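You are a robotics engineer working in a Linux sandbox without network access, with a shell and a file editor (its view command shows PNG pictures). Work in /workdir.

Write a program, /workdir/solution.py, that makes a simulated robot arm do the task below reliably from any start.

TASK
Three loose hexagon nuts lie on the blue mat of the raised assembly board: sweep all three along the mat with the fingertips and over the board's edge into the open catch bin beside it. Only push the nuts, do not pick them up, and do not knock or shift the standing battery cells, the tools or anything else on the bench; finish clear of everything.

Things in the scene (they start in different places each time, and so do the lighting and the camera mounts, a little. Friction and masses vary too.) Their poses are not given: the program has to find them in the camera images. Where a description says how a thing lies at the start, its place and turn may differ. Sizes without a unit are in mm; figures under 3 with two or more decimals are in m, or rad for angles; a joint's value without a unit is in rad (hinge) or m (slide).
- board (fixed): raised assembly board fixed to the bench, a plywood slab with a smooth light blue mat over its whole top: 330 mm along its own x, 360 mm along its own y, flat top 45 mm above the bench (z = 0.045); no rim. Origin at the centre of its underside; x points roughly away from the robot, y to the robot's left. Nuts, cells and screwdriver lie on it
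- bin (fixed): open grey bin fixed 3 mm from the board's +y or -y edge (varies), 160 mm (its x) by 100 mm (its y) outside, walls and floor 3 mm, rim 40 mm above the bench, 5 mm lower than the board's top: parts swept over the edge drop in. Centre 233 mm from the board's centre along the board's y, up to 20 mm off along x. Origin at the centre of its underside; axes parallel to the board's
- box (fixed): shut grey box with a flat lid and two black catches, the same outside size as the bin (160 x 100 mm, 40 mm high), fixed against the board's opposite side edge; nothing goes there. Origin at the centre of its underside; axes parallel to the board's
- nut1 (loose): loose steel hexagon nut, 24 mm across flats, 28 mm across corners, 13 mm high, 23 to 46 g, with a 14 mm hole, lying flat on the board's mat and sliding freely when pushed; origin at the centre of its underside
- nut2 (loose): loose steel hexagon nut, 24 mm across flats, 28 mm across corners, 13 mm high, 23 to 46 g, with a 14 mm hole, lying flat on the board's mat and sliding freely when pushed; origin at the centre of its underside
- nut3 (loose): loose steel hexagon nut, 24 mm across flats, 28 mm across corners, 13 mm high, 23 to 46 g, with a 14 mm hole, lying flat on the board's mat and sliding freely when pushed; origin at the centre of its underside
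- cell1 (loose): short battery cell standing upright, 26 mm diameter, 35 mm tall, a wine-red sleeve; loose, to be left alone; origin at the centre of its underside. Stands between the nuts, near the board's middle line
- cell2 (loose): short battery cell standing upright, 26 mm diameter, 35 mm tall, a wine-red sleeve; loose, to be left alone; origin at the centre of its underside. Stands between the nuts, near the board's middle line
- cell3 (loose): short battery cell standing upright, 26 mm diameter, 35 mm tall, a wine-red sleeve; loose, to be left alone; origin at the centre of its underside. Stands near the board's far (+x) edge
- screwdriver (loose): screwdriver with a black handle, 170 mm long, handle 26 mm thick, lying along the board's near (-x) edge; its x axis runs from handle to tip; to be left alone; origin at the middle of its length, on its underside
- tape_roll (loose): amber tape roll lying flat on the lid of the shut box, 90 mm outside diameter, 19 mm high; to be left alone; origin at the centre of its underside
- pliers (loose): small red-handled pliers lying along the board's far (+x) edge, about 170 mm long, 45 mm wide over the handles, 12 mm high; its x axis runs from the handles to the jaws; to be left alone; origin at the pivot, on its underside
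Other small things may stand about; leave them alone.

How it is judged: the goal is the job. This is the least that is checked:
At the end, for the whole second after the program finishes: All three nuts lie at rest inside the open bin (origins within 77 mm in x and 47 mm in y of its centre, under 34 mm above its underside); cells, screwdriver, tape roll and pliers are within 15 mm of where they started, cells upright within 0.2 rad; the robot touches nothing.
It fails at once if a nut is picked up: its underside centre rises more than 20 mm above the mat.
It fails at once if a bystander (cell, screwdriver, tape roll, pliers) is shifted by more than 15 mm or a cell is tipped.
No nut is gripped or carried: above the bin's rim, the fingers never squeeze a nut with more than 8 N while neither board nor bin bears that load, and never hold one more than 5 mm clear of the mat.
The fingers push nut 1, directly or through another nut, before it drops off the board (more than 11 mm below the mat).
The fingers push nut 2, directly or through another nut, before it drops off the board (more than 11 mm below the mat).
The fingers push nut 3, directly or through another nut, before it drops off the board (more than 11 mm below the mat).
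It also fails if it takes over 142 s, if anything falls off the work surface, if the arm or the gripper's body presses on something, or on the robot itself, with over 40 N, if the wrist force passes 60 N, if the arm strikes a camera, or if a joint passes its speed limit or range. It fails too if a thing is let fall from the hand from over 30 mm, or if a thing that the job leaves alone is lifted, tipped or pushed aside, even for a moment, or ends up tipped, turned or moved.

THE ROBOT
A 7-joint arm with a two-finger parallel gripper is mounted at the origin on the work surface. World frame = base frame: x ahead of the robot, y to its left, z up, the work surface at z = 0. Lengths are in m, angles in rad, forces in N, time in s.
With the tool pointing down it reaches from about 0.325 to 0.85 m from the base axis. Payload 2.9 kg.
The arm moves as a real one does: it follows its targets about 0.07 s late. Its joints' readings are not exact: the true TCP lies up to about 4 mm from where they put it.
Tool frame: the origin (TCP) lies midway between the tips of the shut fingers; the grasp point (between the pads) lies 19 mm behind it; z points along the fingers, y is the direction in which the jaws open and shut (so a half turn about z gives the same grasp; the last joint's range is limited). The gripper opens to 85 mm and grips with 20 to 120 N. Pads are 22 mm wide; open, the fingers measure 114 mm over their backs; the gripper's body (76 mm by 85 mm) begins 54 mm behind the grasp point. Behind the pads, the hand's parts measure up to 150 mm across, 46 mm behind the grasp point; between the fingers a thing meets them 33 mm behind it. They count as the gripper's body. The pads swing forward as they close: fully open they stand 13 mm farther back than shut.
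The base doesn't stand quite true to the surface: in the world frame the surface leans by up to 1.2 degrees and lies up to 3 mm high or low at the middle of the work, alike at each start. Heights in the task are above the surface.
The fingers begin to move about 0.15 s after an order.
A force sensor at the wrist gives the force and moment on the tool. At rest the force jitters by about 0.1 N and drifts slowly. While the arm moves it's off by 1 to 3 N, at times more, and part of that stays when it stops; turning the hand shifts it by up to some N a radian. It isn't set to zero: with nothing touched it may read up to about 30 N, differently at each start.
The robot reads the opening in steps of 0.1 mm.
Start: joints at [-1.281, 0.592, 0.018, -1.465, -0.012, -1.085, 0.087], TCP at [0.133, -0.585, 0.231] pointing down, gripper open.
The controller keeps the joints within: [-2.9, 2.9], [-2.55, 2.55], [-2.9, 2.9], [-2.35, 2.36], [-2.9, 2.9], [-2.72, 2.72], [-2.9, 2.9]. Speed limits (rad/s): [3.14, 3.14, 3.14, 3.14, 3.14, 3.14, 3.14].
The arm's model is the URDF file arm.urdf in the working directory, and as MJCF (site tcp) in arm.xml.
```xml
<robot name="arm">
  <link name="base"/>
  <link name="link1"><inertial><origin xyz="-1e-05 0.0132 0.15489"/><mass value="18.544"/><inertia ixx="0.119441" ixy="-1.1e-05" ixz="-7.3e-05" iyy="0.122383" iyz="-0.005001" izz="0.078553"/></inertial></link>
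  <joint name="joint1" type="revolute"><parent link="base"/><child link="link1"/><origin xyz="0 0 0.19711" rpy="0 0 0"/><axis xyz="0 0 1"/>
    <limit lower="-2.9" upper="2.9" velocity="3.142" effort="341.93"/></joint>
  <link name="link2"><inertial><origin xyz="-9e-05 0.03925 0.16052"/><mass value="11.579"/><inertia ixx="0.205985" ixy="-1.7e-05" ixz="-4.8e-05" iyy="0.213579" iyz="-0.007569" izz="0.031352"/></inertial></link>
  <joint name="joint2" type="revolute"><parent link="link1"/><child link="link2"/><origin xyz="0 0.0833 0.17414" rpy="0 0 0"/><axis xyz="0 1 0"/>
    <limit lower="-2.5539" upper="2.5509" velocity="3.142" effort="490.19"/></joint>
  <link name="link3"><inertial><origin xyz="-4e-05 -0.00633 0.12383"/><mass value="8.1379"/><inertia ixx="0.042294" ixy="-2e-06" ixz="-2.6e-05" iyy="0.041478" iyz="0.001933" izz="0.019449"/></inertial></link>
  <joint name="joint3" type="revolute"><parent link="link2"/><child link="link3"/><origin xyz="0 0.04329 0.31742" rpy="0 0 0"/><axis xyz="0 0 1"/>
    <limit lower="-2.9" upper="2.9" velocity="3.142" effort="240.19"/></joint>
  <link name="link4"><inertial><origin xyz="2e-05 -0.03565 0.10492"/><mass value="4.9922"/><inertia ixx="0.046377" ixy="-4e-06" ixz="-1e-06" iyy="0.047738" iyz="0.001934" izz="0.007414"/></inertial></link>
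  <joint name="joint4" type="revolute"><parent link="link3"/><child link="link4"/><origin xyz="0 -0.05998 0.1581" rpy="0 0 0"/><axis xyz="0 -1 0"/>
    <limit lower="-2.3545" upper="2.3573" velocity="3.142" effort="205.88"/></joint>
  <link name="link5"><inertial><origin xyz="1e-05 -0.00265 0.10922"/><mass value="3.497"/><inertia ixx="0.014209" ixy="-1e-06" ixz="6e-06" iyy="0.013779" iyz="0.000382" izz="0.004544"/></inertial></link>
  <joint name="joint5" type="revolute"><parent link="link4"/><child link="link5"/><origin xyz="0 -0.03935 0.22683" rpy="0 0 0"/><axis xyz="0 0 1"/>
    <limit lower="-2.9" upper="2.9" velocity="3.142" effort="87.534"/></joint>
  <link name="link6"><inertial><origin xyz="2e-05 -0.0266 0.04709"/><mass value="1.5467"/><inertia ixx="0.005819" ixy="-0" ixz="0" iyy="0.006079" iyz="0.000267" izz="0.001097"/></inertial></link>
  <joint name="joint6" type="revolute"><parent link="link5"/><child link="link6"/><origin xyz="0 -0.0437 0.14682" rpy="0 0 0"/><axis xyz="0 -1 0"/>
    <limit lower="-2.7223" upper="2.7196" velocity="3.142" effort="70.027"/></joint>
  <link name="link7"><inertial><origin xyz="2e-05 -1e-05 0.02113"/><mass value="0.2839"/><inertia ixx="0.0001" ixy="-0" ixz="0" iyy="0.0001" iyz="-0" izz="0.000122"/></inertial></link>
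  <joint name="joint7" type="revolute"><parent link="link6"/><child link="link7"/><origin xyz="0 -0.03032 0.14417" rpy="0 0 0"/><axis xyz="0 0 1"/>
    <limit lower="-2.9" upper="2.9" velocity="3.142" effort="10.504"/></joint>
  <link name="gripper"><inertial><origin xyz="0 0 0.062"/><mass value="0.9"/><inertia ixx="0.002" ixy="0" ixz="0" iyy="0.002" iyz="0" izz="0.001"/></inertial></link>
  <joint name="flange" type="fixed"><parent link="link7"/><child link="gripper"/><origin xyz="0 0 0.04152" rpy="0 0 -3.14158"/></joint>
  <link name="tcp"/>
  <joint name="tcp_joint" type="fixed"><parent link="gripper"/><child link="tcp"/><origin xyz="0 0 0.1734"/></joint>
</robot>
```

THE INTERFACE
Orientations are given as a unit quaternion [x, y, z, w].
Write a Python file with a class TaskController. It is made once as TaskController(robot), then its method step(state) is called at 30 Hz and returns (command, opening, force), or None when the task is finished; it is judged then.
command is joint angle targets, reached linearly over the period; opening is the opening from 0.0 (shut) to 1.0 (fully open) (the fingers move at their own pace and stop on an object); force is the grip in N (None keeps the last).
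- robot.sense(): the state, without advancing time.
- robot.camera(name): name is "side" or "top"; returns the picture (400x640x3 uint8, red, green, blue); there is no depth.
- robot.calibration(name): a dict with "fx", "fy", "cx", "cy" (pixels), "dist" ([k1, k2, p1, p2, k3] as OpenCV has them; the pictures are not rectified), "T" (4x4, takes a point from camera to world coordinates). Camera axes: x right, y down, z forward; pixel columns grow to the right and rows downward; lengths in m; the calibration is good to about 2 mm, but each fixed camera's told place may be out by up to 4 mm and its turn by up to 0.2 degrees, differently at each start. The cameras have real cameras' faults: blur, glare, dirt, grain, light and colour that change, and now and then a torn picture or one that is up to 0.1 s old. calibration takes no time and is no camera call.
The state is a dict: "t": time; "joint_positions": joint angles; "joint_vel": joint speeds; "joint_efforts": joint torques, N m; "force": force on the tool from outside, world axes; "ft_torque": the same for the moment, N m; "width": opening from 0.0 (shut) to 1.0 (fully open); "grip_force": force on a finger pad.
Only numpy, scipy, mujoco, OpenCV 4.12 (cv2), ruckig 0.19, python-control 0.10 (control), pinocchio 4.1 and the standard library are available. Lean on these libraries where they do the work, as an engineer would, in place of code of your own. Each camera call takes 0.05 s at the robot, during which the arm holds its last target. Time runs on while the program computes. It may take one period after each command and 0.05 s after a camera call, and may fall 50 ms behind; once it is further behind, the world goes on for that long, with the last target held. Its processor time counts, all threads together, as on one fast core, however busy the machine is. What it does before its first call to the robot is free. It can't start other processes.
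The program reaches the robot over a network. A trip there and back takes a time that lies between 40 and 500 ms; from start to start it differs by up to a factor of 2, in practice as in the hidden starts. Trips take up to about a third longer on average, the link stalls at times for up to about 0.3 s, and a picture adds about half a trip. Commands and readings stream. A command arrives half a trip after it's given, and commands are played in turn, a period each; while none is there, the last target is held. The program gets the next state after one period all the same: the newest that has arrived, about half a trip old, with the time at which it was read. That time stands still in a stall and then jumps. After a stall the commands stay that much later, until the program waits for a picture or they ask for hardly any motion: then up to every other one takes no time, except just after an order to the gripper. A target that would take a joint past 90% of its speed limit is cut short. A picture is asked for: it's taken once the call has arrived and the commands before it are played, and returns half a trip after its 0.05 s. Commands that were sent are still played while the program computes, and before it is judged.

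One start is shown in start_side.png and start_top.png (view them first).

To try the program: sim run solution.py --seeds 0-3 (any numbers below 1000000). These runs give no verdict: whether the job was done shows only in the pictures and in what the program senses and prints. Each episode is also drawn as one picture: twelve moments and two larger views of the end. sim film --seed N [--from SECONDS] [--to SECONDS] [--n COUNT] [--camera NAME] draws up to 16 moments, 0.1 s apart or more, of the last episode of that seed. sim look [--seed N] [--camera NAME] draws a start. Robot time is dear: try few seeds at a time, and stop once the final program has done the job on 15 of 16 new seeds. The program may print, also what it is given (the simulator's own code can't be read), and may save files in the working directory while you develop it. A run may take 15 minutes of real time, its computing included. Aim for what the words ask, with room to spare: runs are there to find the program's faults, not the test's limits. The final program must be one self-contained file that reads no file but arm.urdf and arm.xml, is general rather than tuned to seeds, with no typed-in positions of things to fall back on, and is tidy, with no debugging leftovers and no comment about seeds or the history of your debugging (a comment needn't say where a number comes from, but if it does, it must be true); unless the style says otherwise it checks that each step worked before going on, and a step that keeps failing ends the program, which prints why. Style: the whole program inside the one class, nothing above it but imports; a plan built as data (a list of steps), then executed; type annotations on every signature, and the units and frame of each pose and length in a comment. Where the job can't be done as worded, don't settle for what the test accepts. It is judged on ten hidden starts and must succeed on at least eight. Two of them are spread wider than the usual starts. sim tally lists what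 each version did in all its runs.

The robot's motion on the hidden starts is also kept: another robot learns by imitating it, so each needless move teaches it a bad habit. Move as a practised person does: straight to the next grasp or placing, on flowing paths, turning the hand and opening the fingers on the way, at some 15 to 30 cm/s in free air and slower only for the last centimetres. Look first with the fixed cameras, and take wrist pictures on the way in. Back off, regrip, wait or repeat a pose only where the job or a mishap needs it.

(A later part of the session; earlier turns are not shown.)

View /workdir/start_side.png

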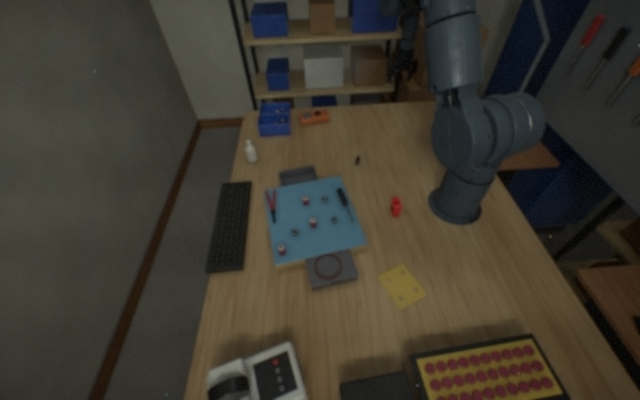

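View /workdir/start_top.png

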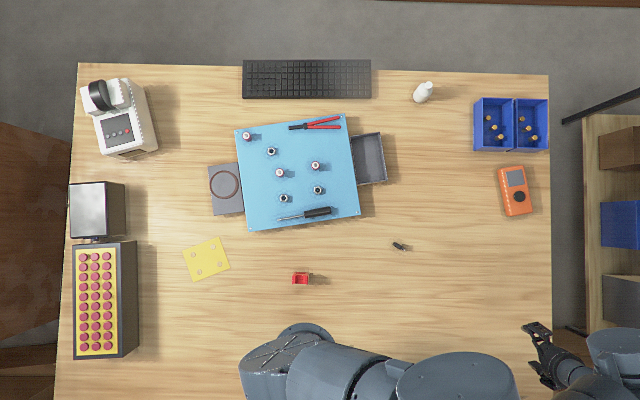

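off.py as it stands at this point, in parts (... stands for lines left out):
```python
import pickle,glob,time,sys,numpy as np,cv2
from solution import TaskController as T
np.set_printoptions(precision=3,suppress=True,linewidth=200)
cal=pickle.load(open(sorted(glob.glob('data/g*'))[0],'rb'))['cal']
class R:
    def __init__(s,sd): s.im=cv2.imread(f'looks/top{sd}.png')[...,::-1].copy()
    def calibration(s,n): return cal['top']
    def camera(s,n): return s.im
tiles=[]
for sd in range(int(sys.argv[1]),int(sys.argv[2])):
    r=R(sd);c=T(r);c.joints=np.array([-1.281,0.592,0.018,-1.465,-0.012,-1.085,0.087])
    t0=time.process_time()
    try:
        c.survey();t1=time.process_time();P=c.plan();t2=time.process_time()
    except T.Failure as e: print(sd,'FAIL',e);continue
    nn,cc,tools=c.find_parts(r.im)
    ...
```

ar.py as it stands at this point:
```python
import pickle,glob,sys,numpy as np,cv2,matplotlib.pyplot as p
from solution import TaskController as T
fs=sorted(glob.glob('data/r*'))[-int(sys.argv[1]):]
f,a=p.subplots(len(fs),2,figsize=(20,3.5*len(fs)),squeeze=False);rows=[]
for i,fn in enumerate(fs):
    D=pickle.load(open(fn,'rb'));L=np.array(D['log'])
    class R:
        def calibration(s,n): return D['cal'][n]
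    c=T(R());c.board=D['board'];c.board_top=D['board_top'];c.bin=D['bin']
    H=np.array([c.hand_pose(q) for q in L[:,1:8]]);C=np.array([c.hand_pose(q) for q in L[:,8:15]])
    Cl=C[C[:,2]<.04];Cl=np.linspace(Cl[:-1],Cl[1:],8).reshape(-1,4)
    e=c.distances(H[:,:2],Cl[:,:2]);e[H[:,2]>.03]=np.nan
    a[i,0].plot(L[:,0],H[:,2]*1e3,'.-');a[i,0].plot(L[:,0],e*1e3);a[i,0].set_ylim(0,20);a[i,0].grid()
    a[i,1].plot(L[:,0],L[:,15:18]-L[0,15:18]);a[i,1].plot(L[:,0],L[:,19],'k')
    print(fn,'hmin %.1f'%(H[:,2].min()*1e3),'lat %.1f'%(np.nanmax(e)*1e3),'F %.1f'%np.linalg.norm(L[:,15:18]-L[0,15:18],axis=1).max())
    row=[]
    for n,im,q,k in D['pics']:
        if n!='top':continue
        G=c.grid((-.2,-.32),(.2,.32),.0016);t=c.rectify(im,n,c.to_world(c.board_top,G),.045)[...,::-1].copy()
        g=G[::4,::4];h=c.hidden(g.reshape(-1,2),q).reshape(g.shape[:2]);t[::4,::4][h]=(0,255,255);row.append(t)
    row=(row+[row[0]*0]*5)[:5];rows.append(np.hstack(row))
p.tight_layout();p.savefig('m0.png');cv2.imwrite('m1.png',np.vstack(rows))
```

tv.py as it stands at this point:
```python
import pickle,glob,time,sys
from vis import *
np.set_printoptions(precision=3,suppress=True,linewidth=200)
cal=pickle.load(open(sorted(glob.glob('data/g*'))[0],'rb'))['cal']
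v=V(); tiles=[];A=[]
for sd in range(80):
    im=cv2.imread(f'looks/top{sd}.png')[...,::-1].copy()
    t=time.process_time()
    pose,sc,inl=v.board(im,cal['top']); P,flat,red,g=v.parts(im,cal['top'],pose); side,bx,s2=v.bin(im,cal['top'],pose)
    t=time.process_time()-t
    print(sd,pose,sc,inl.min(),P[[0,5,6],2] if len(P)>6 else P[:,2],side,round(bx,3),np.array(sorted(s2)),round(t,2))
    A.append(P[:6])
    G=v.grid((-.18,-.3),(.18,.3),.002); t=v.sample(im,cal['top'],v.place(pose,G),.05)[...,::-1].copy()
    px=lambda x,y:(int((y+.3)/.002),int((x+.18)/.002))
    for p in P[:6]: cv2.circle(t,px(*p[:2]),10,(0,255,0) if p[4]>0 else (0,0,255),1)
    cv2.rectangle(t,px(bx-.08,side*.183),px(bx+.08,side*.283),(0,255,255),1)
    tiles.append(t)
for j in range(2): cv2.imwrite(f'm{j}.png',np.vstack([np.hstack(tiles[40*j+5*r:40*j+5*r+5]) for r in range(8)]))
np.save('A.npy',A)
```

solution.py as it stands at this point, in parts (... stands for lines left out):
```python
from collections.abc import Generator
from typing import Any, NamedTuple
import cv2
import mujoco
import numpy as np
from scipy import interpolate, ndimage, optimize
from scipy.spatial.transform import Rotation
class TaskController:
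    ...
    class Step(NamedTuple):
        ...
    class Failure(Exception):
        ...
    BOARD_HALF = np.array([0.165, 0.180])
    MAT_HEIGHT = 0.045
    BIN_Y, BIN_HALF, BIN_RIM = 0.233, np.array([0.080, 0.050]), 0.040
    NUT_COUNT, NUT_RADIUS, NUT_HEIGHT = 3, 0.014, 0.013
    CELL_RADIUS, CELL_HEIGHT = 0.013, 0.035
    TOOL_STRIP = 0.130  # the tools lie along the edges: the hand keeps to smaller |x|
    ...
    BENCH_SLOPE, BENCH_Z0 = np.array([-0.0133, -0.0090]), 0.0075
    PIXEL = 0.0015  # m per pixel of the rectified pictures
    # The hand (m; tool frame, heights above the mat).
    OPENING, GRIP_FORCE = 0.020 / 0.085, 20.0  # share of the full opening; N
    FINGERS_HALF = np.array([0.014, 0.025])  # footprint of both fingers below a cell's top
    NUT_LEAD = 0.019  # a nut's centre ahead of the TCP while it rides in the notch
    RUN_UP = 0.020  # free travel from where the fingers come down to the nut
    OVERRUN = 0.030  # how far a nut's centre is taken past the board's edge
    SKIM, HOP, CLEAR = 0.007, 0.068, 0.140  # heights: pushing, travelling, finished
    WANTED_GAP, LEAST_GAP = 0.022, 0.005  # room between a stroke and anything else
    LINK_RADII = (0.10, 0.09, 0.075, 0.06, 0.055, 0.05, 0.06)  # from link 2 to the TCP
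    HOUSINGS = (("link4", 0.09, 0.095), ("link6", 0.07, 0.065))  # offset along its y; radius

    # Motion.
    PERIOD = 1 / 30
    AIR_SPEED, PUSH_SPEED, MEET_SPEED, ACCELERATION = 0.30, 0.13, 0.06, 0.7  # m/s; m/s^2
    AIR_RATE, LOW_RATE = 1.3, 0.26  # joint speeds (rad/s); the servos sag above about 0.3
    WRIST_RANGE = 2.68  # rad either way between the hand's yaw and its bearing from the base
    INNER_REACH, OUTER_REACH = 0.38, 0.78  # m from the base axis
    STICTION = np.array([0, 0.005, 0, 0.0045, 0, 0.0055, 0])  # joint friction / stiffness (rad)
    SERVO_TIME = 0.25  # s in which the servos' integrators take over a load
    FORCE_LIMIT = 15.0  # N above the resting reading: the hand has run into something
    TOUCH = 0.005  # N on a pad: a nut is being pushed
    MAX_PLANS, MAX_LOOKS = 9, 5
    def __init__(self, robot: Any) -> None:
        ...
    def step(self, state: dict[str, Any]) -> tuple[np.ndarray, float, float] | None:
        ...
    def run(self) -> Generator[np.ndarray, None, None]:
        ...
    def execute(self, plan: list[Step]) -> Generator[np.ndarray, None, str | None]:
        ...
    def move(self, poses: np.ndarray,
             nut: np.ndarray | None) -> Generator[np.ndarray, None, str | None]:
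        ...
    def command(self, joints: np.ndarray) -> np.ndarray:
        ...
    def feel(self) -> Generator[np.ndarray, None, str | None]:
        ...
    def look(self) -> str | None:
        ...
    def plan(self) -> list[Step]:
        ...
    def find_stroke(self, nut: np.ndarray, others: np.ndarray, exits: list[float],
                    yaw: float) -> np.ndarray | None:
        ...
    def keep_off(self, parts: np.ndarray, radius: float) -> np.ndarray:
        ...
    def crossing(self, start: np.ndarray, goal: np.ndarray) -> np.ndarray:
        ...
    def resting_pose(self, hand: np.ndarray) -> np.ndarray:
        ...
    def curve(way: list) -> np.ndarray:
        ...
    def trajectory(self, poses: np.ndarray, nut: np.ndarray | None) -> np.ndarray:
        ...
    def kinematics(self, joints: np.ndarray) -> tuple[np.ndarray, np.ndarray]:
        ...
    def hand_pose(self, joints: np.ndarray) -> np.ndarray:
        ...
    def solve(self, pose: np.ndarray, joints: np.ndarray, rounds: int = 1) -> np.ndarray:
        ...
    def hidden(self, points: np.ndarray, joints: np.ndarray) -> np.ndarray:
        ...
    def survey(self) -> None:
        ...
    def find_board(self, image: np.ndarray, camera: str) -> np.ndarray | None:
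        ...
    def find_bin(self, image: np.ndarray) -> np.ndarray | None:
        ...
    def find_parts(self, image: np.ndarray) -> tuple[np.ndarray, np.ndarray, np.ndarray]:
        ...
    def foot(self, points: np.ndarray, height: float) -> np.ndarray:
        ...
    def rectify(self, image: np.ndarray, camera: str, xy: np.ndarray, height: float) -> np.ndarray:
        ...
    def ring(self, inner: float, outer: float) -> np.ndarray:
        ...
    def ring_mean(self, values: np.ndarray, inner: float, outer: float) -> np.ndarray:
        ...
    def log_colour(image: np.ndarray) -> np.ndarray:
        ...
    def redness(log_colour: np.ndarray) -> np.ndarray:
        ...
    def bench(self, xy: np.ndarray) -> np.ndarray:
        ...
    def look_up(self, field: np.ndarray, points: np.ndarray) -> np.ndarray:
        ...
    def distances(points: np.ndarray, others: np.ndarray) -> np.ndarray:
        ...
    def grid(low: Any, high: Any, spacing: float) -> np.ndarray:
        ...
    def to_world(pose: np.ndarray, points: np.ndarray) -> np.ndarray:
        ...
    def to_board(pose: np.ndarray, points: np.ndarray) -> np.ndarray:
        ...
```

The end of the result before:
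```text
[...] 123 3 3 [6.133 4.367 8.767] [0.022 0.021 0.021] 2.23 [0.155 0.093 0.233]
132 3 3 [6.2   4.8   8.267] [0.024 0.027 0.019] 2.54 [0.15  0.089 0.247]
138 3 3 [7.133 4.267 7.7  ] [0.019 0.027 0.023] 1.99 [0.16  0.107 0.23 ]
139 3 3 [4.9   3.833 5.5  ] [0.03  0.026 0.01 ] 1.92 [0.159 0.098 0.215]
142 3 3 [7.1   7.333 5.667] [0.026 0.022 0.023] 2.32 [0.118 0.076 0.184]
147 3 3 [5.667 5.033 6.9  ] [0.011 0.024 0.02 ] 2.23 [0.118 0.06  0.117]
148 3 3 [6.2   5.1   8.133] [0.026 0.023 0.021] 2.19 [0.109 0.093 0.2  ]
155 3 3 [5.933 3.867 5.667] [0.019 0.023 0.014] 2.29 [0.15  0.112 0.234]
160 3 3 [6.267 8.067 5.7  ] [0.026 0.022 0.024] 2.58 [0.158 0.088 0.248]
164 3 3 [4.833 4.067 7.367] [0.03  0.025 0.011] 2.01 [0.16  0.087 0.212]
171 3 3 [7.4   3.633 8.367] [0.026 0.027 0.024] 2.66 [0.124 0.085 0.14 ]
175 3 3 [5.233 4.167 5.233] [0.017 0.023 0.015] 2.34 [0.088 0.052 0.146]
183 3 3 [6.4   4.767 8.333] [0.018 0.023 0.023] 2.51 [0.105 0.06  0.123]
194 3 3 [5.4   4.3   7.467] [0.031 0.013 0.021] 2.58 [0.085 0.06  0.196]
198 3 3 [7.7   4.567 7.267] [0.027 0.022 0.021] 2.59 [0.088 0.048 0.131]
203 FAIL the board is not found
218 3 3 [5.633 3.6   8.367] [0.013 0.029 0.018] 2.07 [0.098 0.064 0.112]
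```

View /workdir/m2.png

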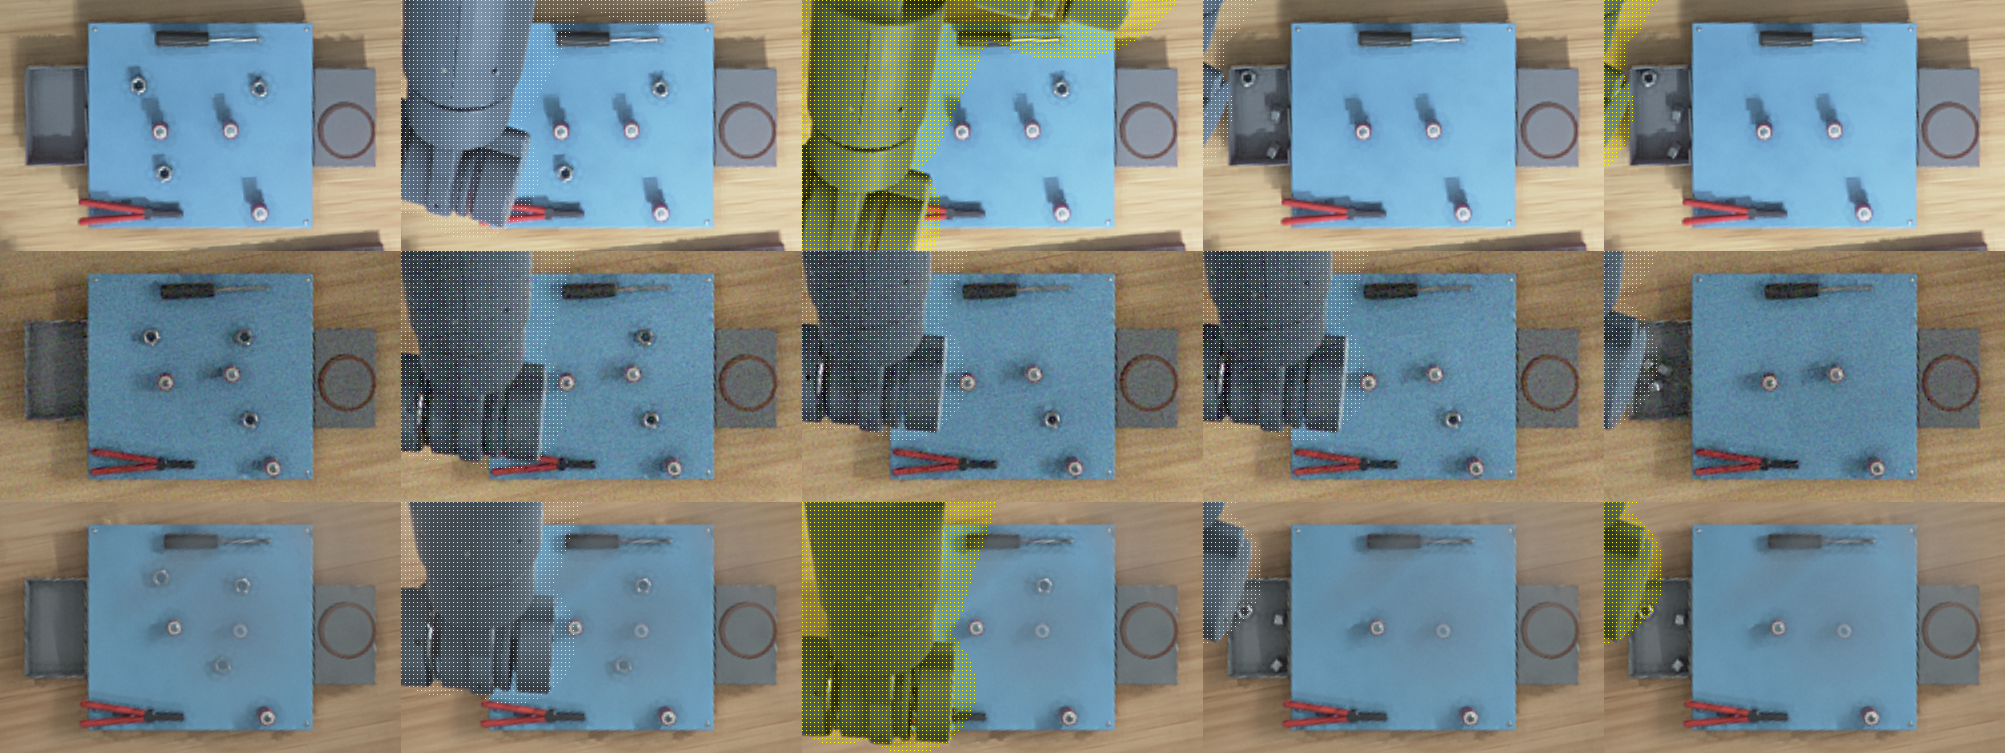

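```bash
cd /workdir; sed -i 's/^for sd in range(int(sys.argv\[1\]),int(sys.argv\[2\])):/for sd in (range(int(sys.argv[1]),int(sys.argv[2])) if "," not in sys.argv[1] else eval(sys.argv[1])):/' off.py; python off.py 18,61,139,147,164,218,112,194,103,115 0; python - <<'E'
import cv2,numpy as np
a=cv2.imread('m0.png');b=cv2.resize(cv2.imread('looks/top203.png')[60:300,100:500],None,fx=3,fy=3);b=np.pad(b,((0,0),(0,a.shape[1]-b.shape[1]),(0,0)))
cv2.imwrite('m0.png',np.vstack([a,b]))
E
```

View /workdir/m0.png

```text
18 3 3 [5.367 3.6   7.567] [0.03  0.031 0.012] 2.71 [0.089 0.059 0.101]
61 3 3 [5.667 4.567 8.   ] [0.013 0.016 0.022] 2.54 [0.083 0.049 0.107]
139 3 3 [4.9   3.833 5.5  ] [0.03  0.026 0.01 ] 1.92 [0.085 0.051 0.092]
147 3 3 [5.667 5.033 6.9  ] [0.011 0.024 0.02 ] 2.23 [0.082 0.049 0.108]
164 3 3 [4.833 4.067 7.367] [0.03  0.025 0.011] 2.01 [0.079 0.047 0.119]
218 3 3 [5.633 3.6   8.367] [0.013 0.029 0.018] 2.07 [0.127 0.092 0.127]
112 3 3 [5.567 6.2   5.533] [0.026 0.013 0.024] 2.64 [0.091 0.055 0.15 ]
194 3 3 [5.4   4.3   7.467] [0.031 0.013 0.021] 2.58 [0.096 0.05  0.117]
103 3 3 [7.6   3.567 9.467] [0.026 0.027 0.02 ] 2.18 [0.079 0.05  0.113]
115 3 3 [5.9   5.067 9.333] [0.026 0.025 0.023] 2.38 [0.078 0.062 0.118]
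```

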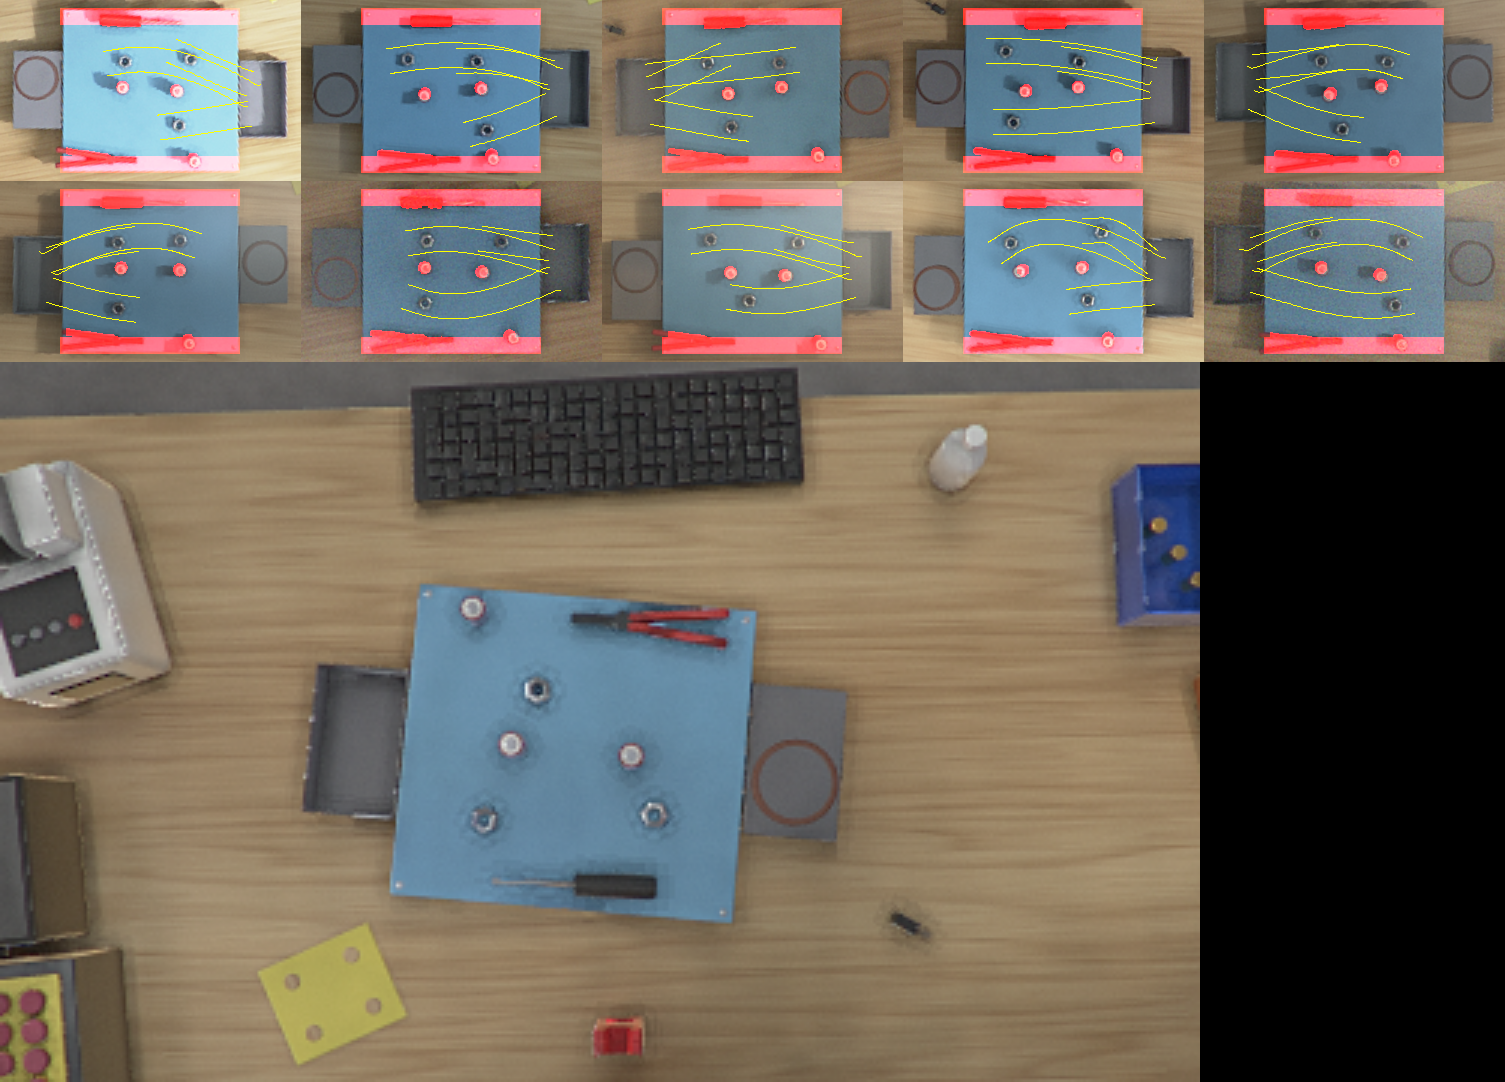

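```bash
cd /workdir; sed -i 's/WANTED_GAP, LEAST_GAP = 0.022, 0.005/WANTED_GAP, LEAST_GAP = 0.022, 0.003/' solution.py
cat > syn.py <<'E'
import pickle,glob,numpy as np,cv2,copy
from scipy import ndimage
from solution import TaskController as T
np.set_printoptions(precision=3,suppress=True,linewidth=200)
cal=pickle.load(open(sorted(glob.glob('data/g*'))[0],'rb'))['cal']
class R:
    def calibration(s,n): return copy.deepcopy(cal[n])
c=T(R());im=cv2.imread('looks/top203.png')[...,::-1].copy()
print(c.find_board(im,'top'));c.cameras['top']['T'][2,3]+=.02;print('camera 2 cm higher',c.find_board(im,'top'))
g=np.random.default_rng(0);U=g.uniform;bad=0;flips=0;hid=0;rm=9
for k in range(300):
    c=T(R());c.joints=np.array([-1.281,0.592,0.018,-1.465,-0.012,-1.085,0.087])
    c.board=c.board_top=np.array([U(.45,.67),U(-.19,.19),U(-.33,.33)]);c.bin=np.array([U(-.025,.025),g.choice([-.233,.233])])
    c.nuts=np.array([[U(-.087,-.052),U(-.11,-.04)],[U(-.087,-.052),U(.04,.11)],[U(.052,.087),U(-.12,.12)]])
    cells=np.array([[U(-.01,.01),U(-.075,-.04)],[U(-.01,.01),U(.04,.075)],[U(.128,.145),U(.05,.15)]])
    G=c.mat_grid;c.room=ndimage.distance_transform_edt(~((abs(G[...,0])>.13)|((G[...,0]<-.12)&(abs(G[...,1]+.04)<.04))|((G[...,0]>.115)&(G[...,1]<-.1))))*c.PIXEL;c.room=c.keep_off(cells,.013)
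    try:
        for s in c.plan():
            if s.action=='move':
                J=c.trajectory(s.poses,s.nut);c.joints=J[-1];flips+=np.ptp(s.poses[:,3])>2;rm=min(rm,np.hypot(*s.poses[:,:2].T).min())
                assert abs(np.diff(J,axis=0)).max()*30<1.5
                assert np.abs(c.hand_pose(J[-1])-s.poses[-1]).max()<1e-3
        hid+=c.hidden(G[::10,::10][3:-3].reshape(-1,2),c.joints).any()
    except T.Failure as e: bad+=1;print(k,e,c.board,c.bin,c.nuts.ravel(),cells.ravel())
print(bad,flips,hid,rm)
E
OMP_NUM_THREADS=1 python syn.py; cat solution.py wrap.txt > dbg.py; sim run dbg.py --seeds 18,139,39,71; sed -i 's/row=(row+\[row\[0\]\*0\]\*5)\[:5\]/row=(row+[row[0]*0]*5)[:3]/; s/t\[::4,::4\]\[h\]=(0,255,255);//; s/,.0016)/,.001)/' ar.py; python ar.py 4
```

View /workdir/m0.png

View /workdir/m1.png

```text
None
camera 2 cm higher None
77 the path leaves the arm's range [ 0.451  0.108 -0.325] [0.006 0.233] [-0.066 -0.103 -0.066  0.093  0.071  0.041] [ 0.004 -0.068  0.009  0.051  0.138  0.06 ]
1 3 0 0.35285863582805604
seed 18: ran (19.79 s, 0.05 s of it while the program computed)
  peaks (forces smoothed over 0.04 s; joint_speed as a share of its limit): {'wrist_N': 5.38, 'joint_speed': 0.37}
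  printed:
    Done: the nuts are swept off the mat.
    data/r1799217151966780590.pkl [-0.0001  0.0019  0.    ] 3
seed 139: ran (19.52 s, 0.12 s of it while the program computed)
  peaks (forces smoothed over 0.04 s; joint_speed as a share of its limit): {'wrist_N': 2.99, 'joint_speed': 0.34}
  printed:
    Done: the nuts are swept off the mat.
    data/r1799217157544552930.pkl [-0.0019  0.0017  0.    ] 3
seed 39: ran (21.65 s, 0.05 s of it while the program computed)
  peaks (forces smoothed over 0.04 s; joint_speed as a share of its limit): {'wrist_N': 4.46, 'joint_speed': 0.29}
  printed:
    Done: the nuts are swept off the mat.
    data/r1799217159622615876.pkl [0.0009 0.0007 0.    ] 3
seed 71: ran (23.6 s)
  peaks (forces smoothed over 0.04 s; joint_speed as a share of its limit): {'wrist_N': 6.83, 'joint_speed': 0.31}
  printed:
    Done: the nuts are swept off the mat.
    data/r1799217159290352677.pkl [ 0.0007 -0.0005  0.    ] 3
seed 18 drawn, picture: /workdir/pics/film_12_18.png
seed 39 drawn, picture: /workdir/pics/film_12_39.png
seed 71 drawn, picture: /workdir/pics/film_12_71.png
seed 139 drawn, picture: /workdir/pics/film_12_139.png
4 run
data/r1799217151966780590.pkl hmin 5.4 lat 3.5 F 7.5
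data/r1799217157544552930.pkl hmin 5.6 lat 3.7 F 4.0
data/r1799217159290352677.pkl hmin 5.0 lat 3.8 F 7.8
data/r1799217159622615876.pkl hmin 5.6 lat 3.0 F 5.0
```

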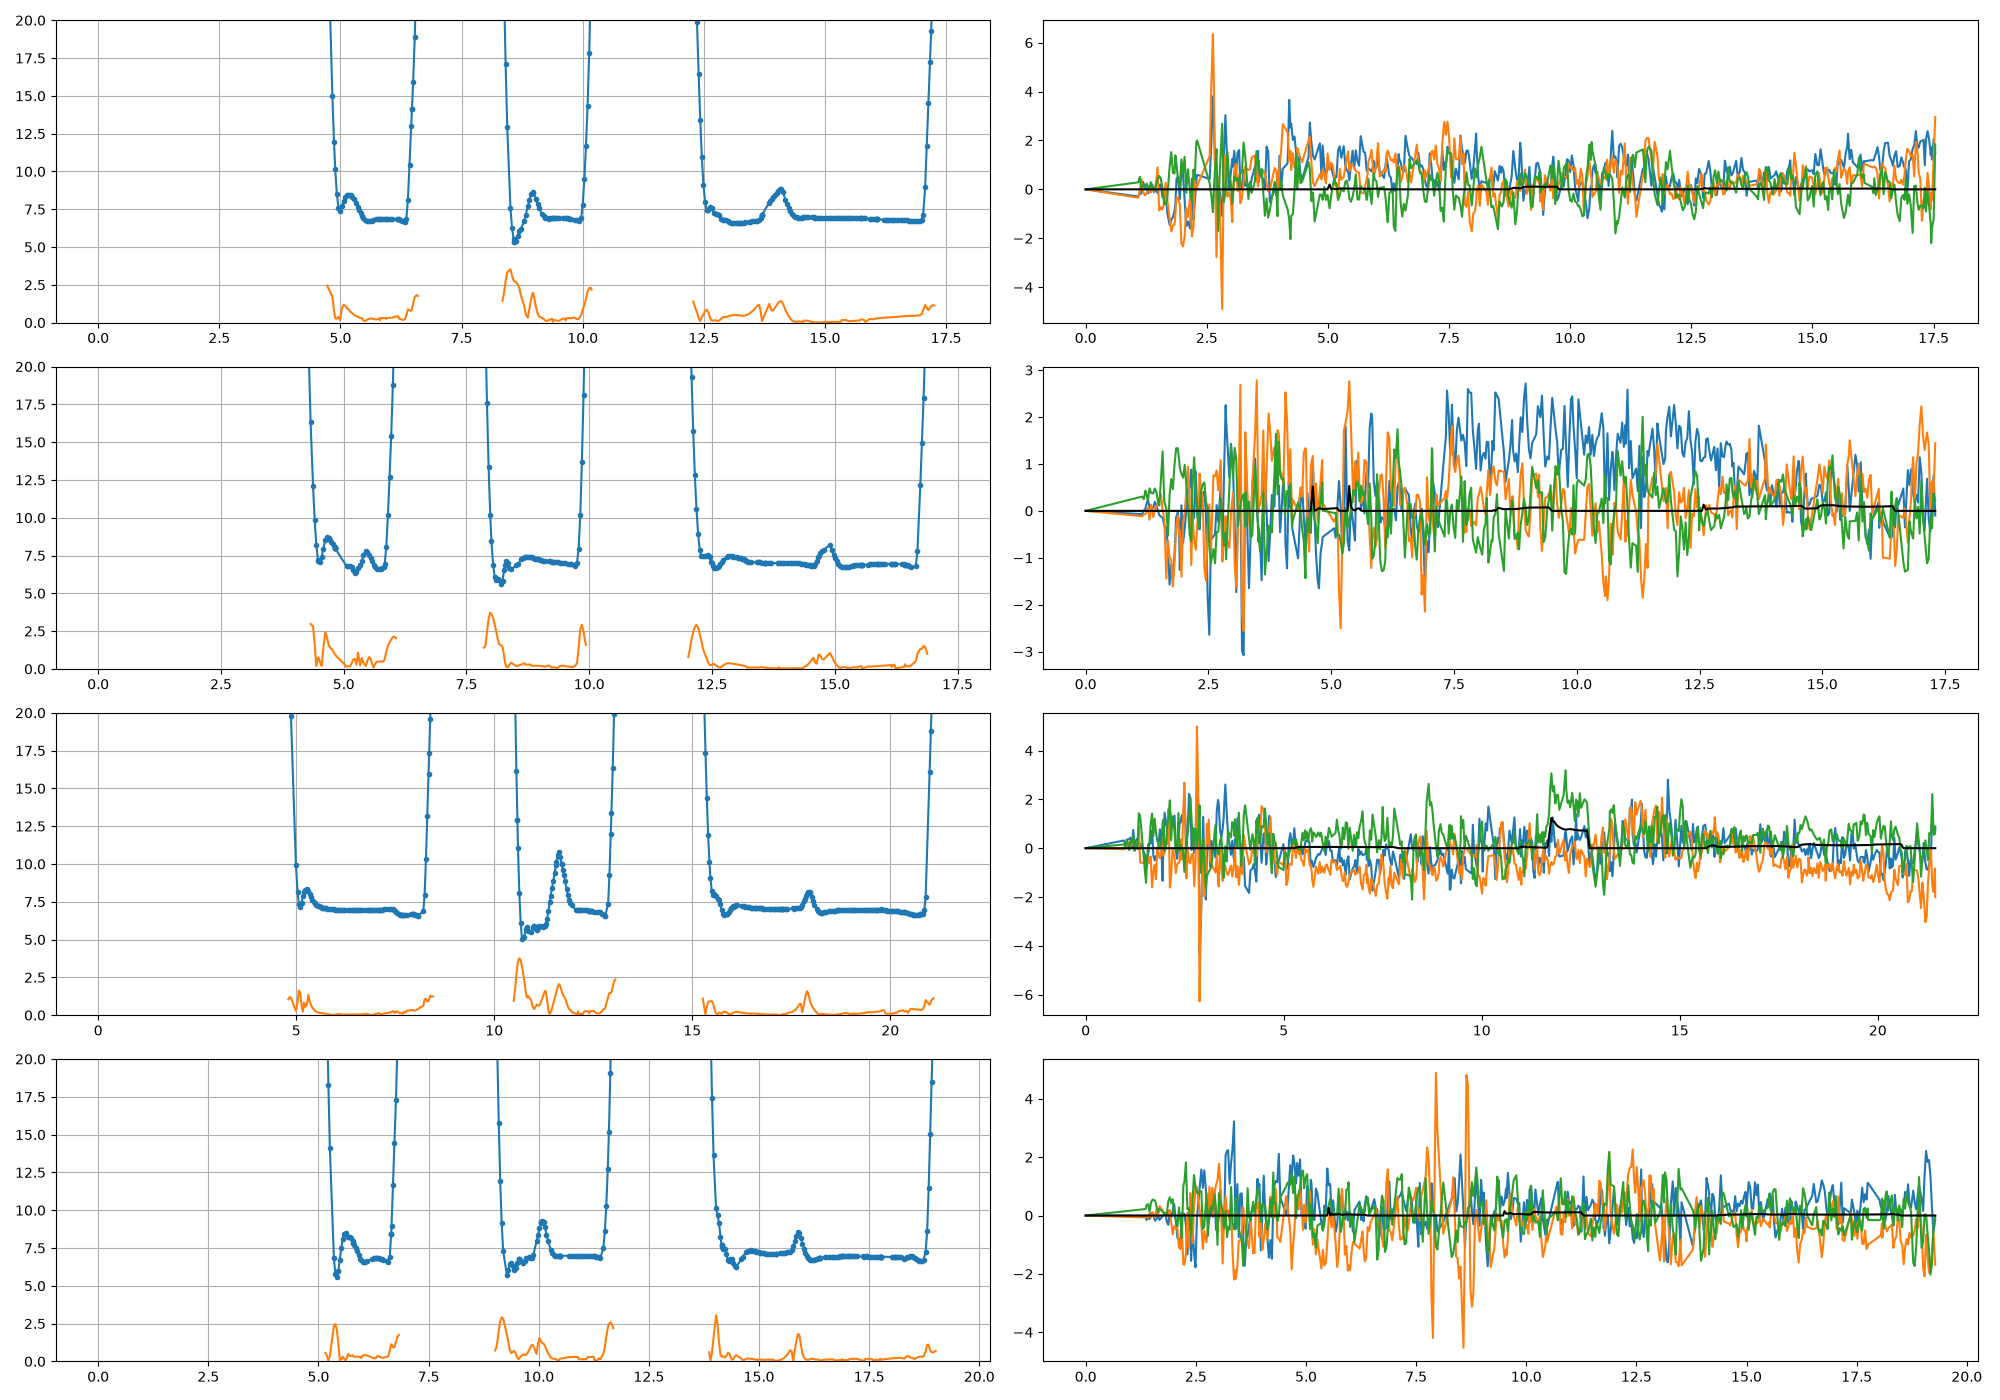

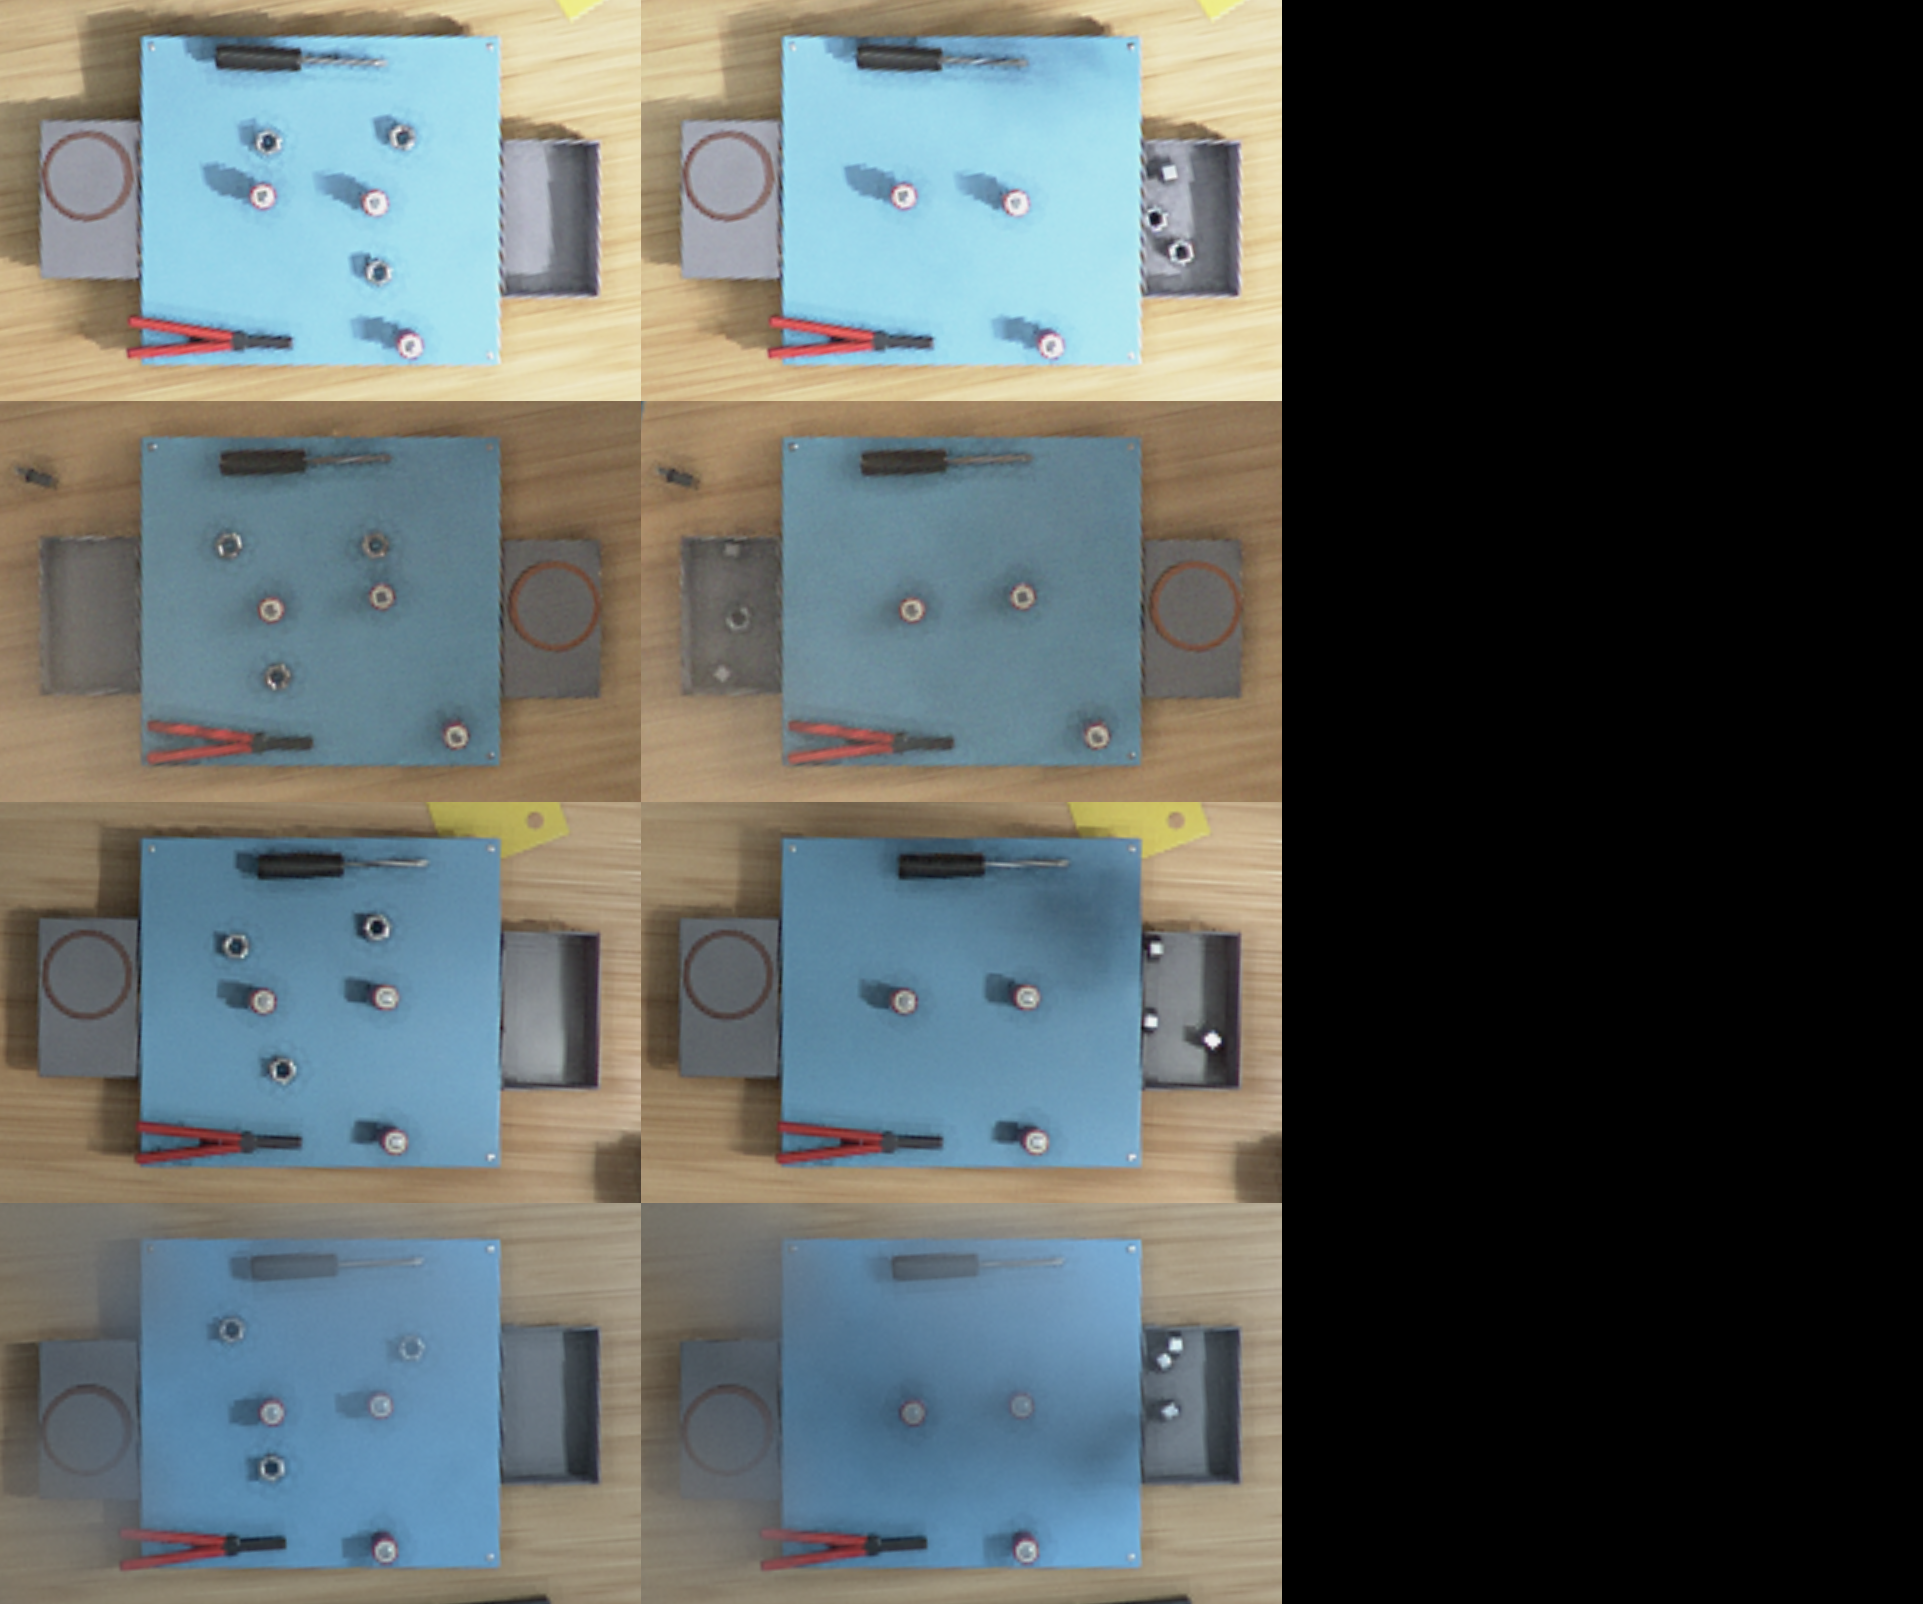

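```bash
cd /workdir; cat > d.py <<'E'
import pickle,glob,numpy as np,cv2
src=open('solution.py').read().replace("        sized =","        print(fit.x,support)\n        sized =");ns={};exec(src,ns);T=ns['TaskController']
np.set_printoptions(precision=3,suppress=True,linewidth=200)
D=pickle.load(open('data/r1799217159290352677.pkl','rb'))
class R:
    def calibration(s,n): return pickle.load(open(sorted(glob.glob('data/g*'))[0],'rb'))['cal'][n]
c=T(R());c.find_board(cv2.imread('looks/top203.png')[...,::-1].copy(),'top')
L=np.array(D['log'])
for i in np.flatnonzero((L[:,0]>10.7)&(L[:,0]<13))[::2]:
    h=c.hand_pose(L[i,1:8]);print(round(L[i,0],2),round(h[2]*1e3,1),c.to_board(D['board'],h[:2])+[0,.019],(L[i+1,1:8]-L[i-1,1:8])/(L[i+1,0]-L[i-1,0]+1e-9),L[i,19].round(2))
E
python d.py
cat > push.py <<'E'
import numpy as np,mujoco,pickle,glob,cv2,sys
from solution import TaskController as T
cal=pickle.load(open(sorted(glob.glob('data/g*'))[0],'rb'))['cal']
class R:
    def __init__(s,sd): s.im=cv2.imread(f'looks/top{sd}.png')[...,::-1].copy()
    def calibration(s,n): return cal['top']
    def camera(s,n): return s.im
S=[]
for sd in range(30):
    c=T(R(sd));c.joints=np.array([-1.281,0.592,0.018,-1.465,-0.012,-1.085,0.087]);c.survey()
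    for s in c.plan():
        if s.action=='move':
            J=c.trajectory(s.poses,s.nut);c.joints=J[-1];H=np.array([c.hand_pose(j) for j in J]);S.append((H[H[:,2]<.02],s.nut))
hexv=' '.join(f'{.01386*np.cos(a)} {.01386*np.sin(a)} {z}' for a in np.arange(6)*np.pi/3 for z in(0,.013))
gap=float(sys.argv[1]);g=np.random.default_rng(0)
for err in(0,.004,.007,.010):
  ok=0;F=[]
  for H,nut in S:
    mp,mm=g.uniform(.5,1.2),g.uniform(.2,.55)
    m=mujoco.MjModel.from_xml_string(f'''<mujoco><option timestep=".002" cone="elliptic" impratio="10" integrator="implicitfast"/><asset><mesh name="h" vertex="{hexv}"/></asset><worldbody>
<geom type="plane" size="2 2 1" friction="{mm}" priority="1"/><body gravcomp="1"><joint name="x" type="slide" axis="1 0 0"/><joint name="y" type="slide" axis="0 1 0"/><joint name="z" type="slide" axis="0 0 1"/><joint name="a" armature=".01"/>
<geom type="box" size=".011 .004 .018" pos="0 {gap/2+.004} .018" mass=".5" friction="{mp}" priority="2" solref=".004 1" solimp=".95 .99 .001"/><geom type="box" size=".011 .004 .018" pos="0 {-gap/2-.004} .018" mass=".5" friction="{mp}" priority="2" solref=".004 1" solimp=".95 .99 .001"/></body>
<body><freejoint/><geom type="mesh" mesh="h" mass=".035"/></body></worldbody><actuator><position joint="x" kp="20000" kv="400"/><position joint="y" kp="20000" kv="400"/><position joint="z" kp="20000" kv="400"/><position joint="a" kp="200" kv="4"/></actuator></mujoco>''')
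    d=mujoco.MjData(m);a=g.uniform(0,7);d.qpos[:4]=H[0];d.qpos[4:]=[nut[0]+err*g.choice([-1,1]),nut[1],0,np.cos(a),0,0,np.sin(a)]
    t=np.arange(len(H))/30;tt=np.arange(0,t[-1]-.25,.002);U=np.array([np.interp(tt,t,H[:,j]) for j in range(4)]).T;U[:,2]+=.0035*np.exp(-((tt-.55*t[-1])/.2)**2);f=0;w=np.zeros(6)
    for u in U:
        d.ctrl[:]=u;mujoco.mj_step(m,d)
        if d.time>.55*t[-1]: f=max(f,d.qfrc_constraint[2])
    r=d.qpos[4:6]-d.qpos[:2];lat=-np.sin(d.qpos[3])*r[0]+np.cos(d.qpos[3])*r[1]
    ok+=np.linalg.norm(r)<.03 and abs(lat)<.014;F.append(f)
  print('gap',gap,'err',err,'kept',ok,'/',len(S),'down force median/max',np.median(F).round(2),np.max(F).round(1))
E
for g in 0.013 0.016 0.020; do OMP_NUM_THREADS=1 python push.py $g > o$g.txt & done; wait; cat o0*.txt
```

```text
[ 0.815 -0.733 -0.375  0.165  0.181] [0.4  0.25 0.3  0.25]
10.76 5.2 [ 0.069 -0.051] [ 0.133 -0.009 -0.001  0.004 -0.004  0.026  0.108] 0.0
10.82 5.9 [ 0.069 -0.046] [ 0.131  0.006  0.002 -0.003 -0.03   0.012  0.118] 0.0
10.93 5.5 [ 0.069 -0.038] [ 0.141 -0.001 -0.004  0.001 -0.008  0.009  0.167] 0.0
11.0 5.9 [ 0.068 -0.032] [ 0.185 -0.     0.001 -0.    -0.009  0.007  0.228] 0.03
11.04 5.7 [ 0.067 -0.026] [ 0.215  0.005  0.005 -0.003 -0.002 -0.001  0.25 ] 0.05
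11.11 5.7 [ 0.066 -0.018] [ 0.226 -0.004  0.001  0.003 -0.002  0.001  0.26 ] 0.05
11.21 5.9 [ 0.064 -0.005] [ 0.221  0.002  0.    -0.001 -0.003 -0.     0.261] 0.04
11.28 5.9 [0.062 0.004] [ 0.219 -0.001 -0.001  0.007 -0.    -0.002  0.258] 0.04
11.33 6.4 [0.062 0.011] [ 0.216  0.001  0.001  0.05  -0.002 -0.005  0.253] 0.03
11.4 7.5 [0.062 0.02 ] [ 0.215 -0.003 -0.001  0.061 -0.002 -0.058  0.248] 0.03
11.46 8.4 [0.061 0.028] [ 0.213  0.002  0.     0.061 -0.    -0.038  0.243] 0.03
11.52 9.4 [0.061 0.037] [ 0.213  0.     0.     0.061  0.    -0.032  0.238] 0.02
11.57 10.1 [0.061 0.042] [ 0.213  0.005 -0.003  0.069 -0.001 -0.038  0.233] 0.02
11.63 10.8 [0.06  0.051] [ 0.211  0.035  0.001  0.074  0.    -0.041  0.228] 0.02
11.7 10.0 [0.059 0.059] [ 0.21   0.056  0.001  0.073 -0.    -0.046  0.224] 0.49
11.72 9.6 [0.058 0.062] [ 0.208  0.056 -0.002  0.081 -0.002 -0.048  0.22 ] 0.8
11.79 8.9 [0.057 0.071] [ 0.207  0.059  0.     0.086  0.    -0.049  0.214] 1.11
11.86 7.9 [0.055 0.079] [ 0.209  0.057  0.001  0.09   0.001 -0.054  0.208] 1.03
11.92 7.4 [0.054 0.088] [ 0.205  0.05   0.005  0.099 -0.    -0.058  0.203] 0.9
12.07 6.9 [0.052 0.107] [ 0.206  0.049  0.009  0.11   0.    -0.063  0.193] 0.77
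12.12 7.0 [0.051 0.114] [ 0.2    0.049 -0.002  0.118 -0.    -0.068  0.186] 0.76
12.17 7.0 [0.05 0.12] [ 0.199  0.053 -0.     0.122 -0.    -0.071  0.181] 0.77
12.23 7.0 [0.049 0.128] [ 0.199  0.055  0.     0.129  0.    -0.074  0.174] 0.78
12.32 6.9 [0.048 0.139] [ 0.196  0.058  0.     0.136  0.    -0.078  0.167] 0.76
12.38 6.9 [0.047 0.148] [ 0.195  0.061  0.     0.141  0.    -0.081  0.162] 0.74
12.4 6.9 [0.047 0.15 ] [ 0.196  0.062 -0.     0.145 -0.001 -0.084  0.159] 0.74
12.44 6.9 [0.046 0.155] [ 0.193  0.063  0.     0.147  0.    -0.084  0.156] 0.73
12.51 6.9 [0.045 0.164] [ 0.191  0.066 -0.     0.155  0.    -0.089  0.148] 0.72
12.62 6.8 [0.043 0.179] [ 0.188  0.07   0.     0.162  0.    -0.093  0.14 ] 0.71
12.72 6.7 [0.042 0.192] [ 0.185  0.073  0.002  0.165  0.001 -0.095  0.129] 0.0
12.79 6.6 [0.041 0.2  ] [ 0.174  0.071  0.002  0.161  0.    -0.093  0.114] 0.0
12.88 7.4 [0.039 0.209] [ 0.139  0.017  0.003  0.135  0.001 -0.141  0.094] 0.0
12.94 12.0 [0.038 0.213] [ 0.089 -0.071 -0.004  0.128 -0.002 -0.223  0.076] 0.0
12.99 16.4 [0.037 0.216] [ 0.059 -0.11   0.002  0.102  0.002 -0.255  0.054] 0.0
gap 0.013 err 0 kept 90 / 90 down force median/max 1.93 6.1
gap 0.013 err 0.004 kept 90 / 90 down force median/max 1.79 8.0
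gap 0.013 err 0.007 kept 89 / 90 down force median/max 1.67 7.4
gap 0.013 err 0.01 kept 70 / 90 down force median/max 1.45 6.8
gap 0.016 err 0 kept 90 / 90 down force median/max 2.37 7.6
gap 0.016 err 0.004 kept 90 / 90 down force median/max 2.05 15.6
gap 0.016 err 0.007 kept 90 / 90 down force median/max 1.95 7.0
gap 0.016 err 0.01 kept 77 / 90 down force median/max 1.47 6.4
gap 0.02 err 0 kept 90 / 90 down force median/max 3.33 16.2
gap 0.02 err 0.004 kept 90 / 90 down force median/max 2.7 8.4
gap 0.02 err 0.007 kept 90 / 90 down force median/max 2.81 8.0
gap 0.02 err 0.01 kept 90 / 90 down force median/max 2.64 13.1
```

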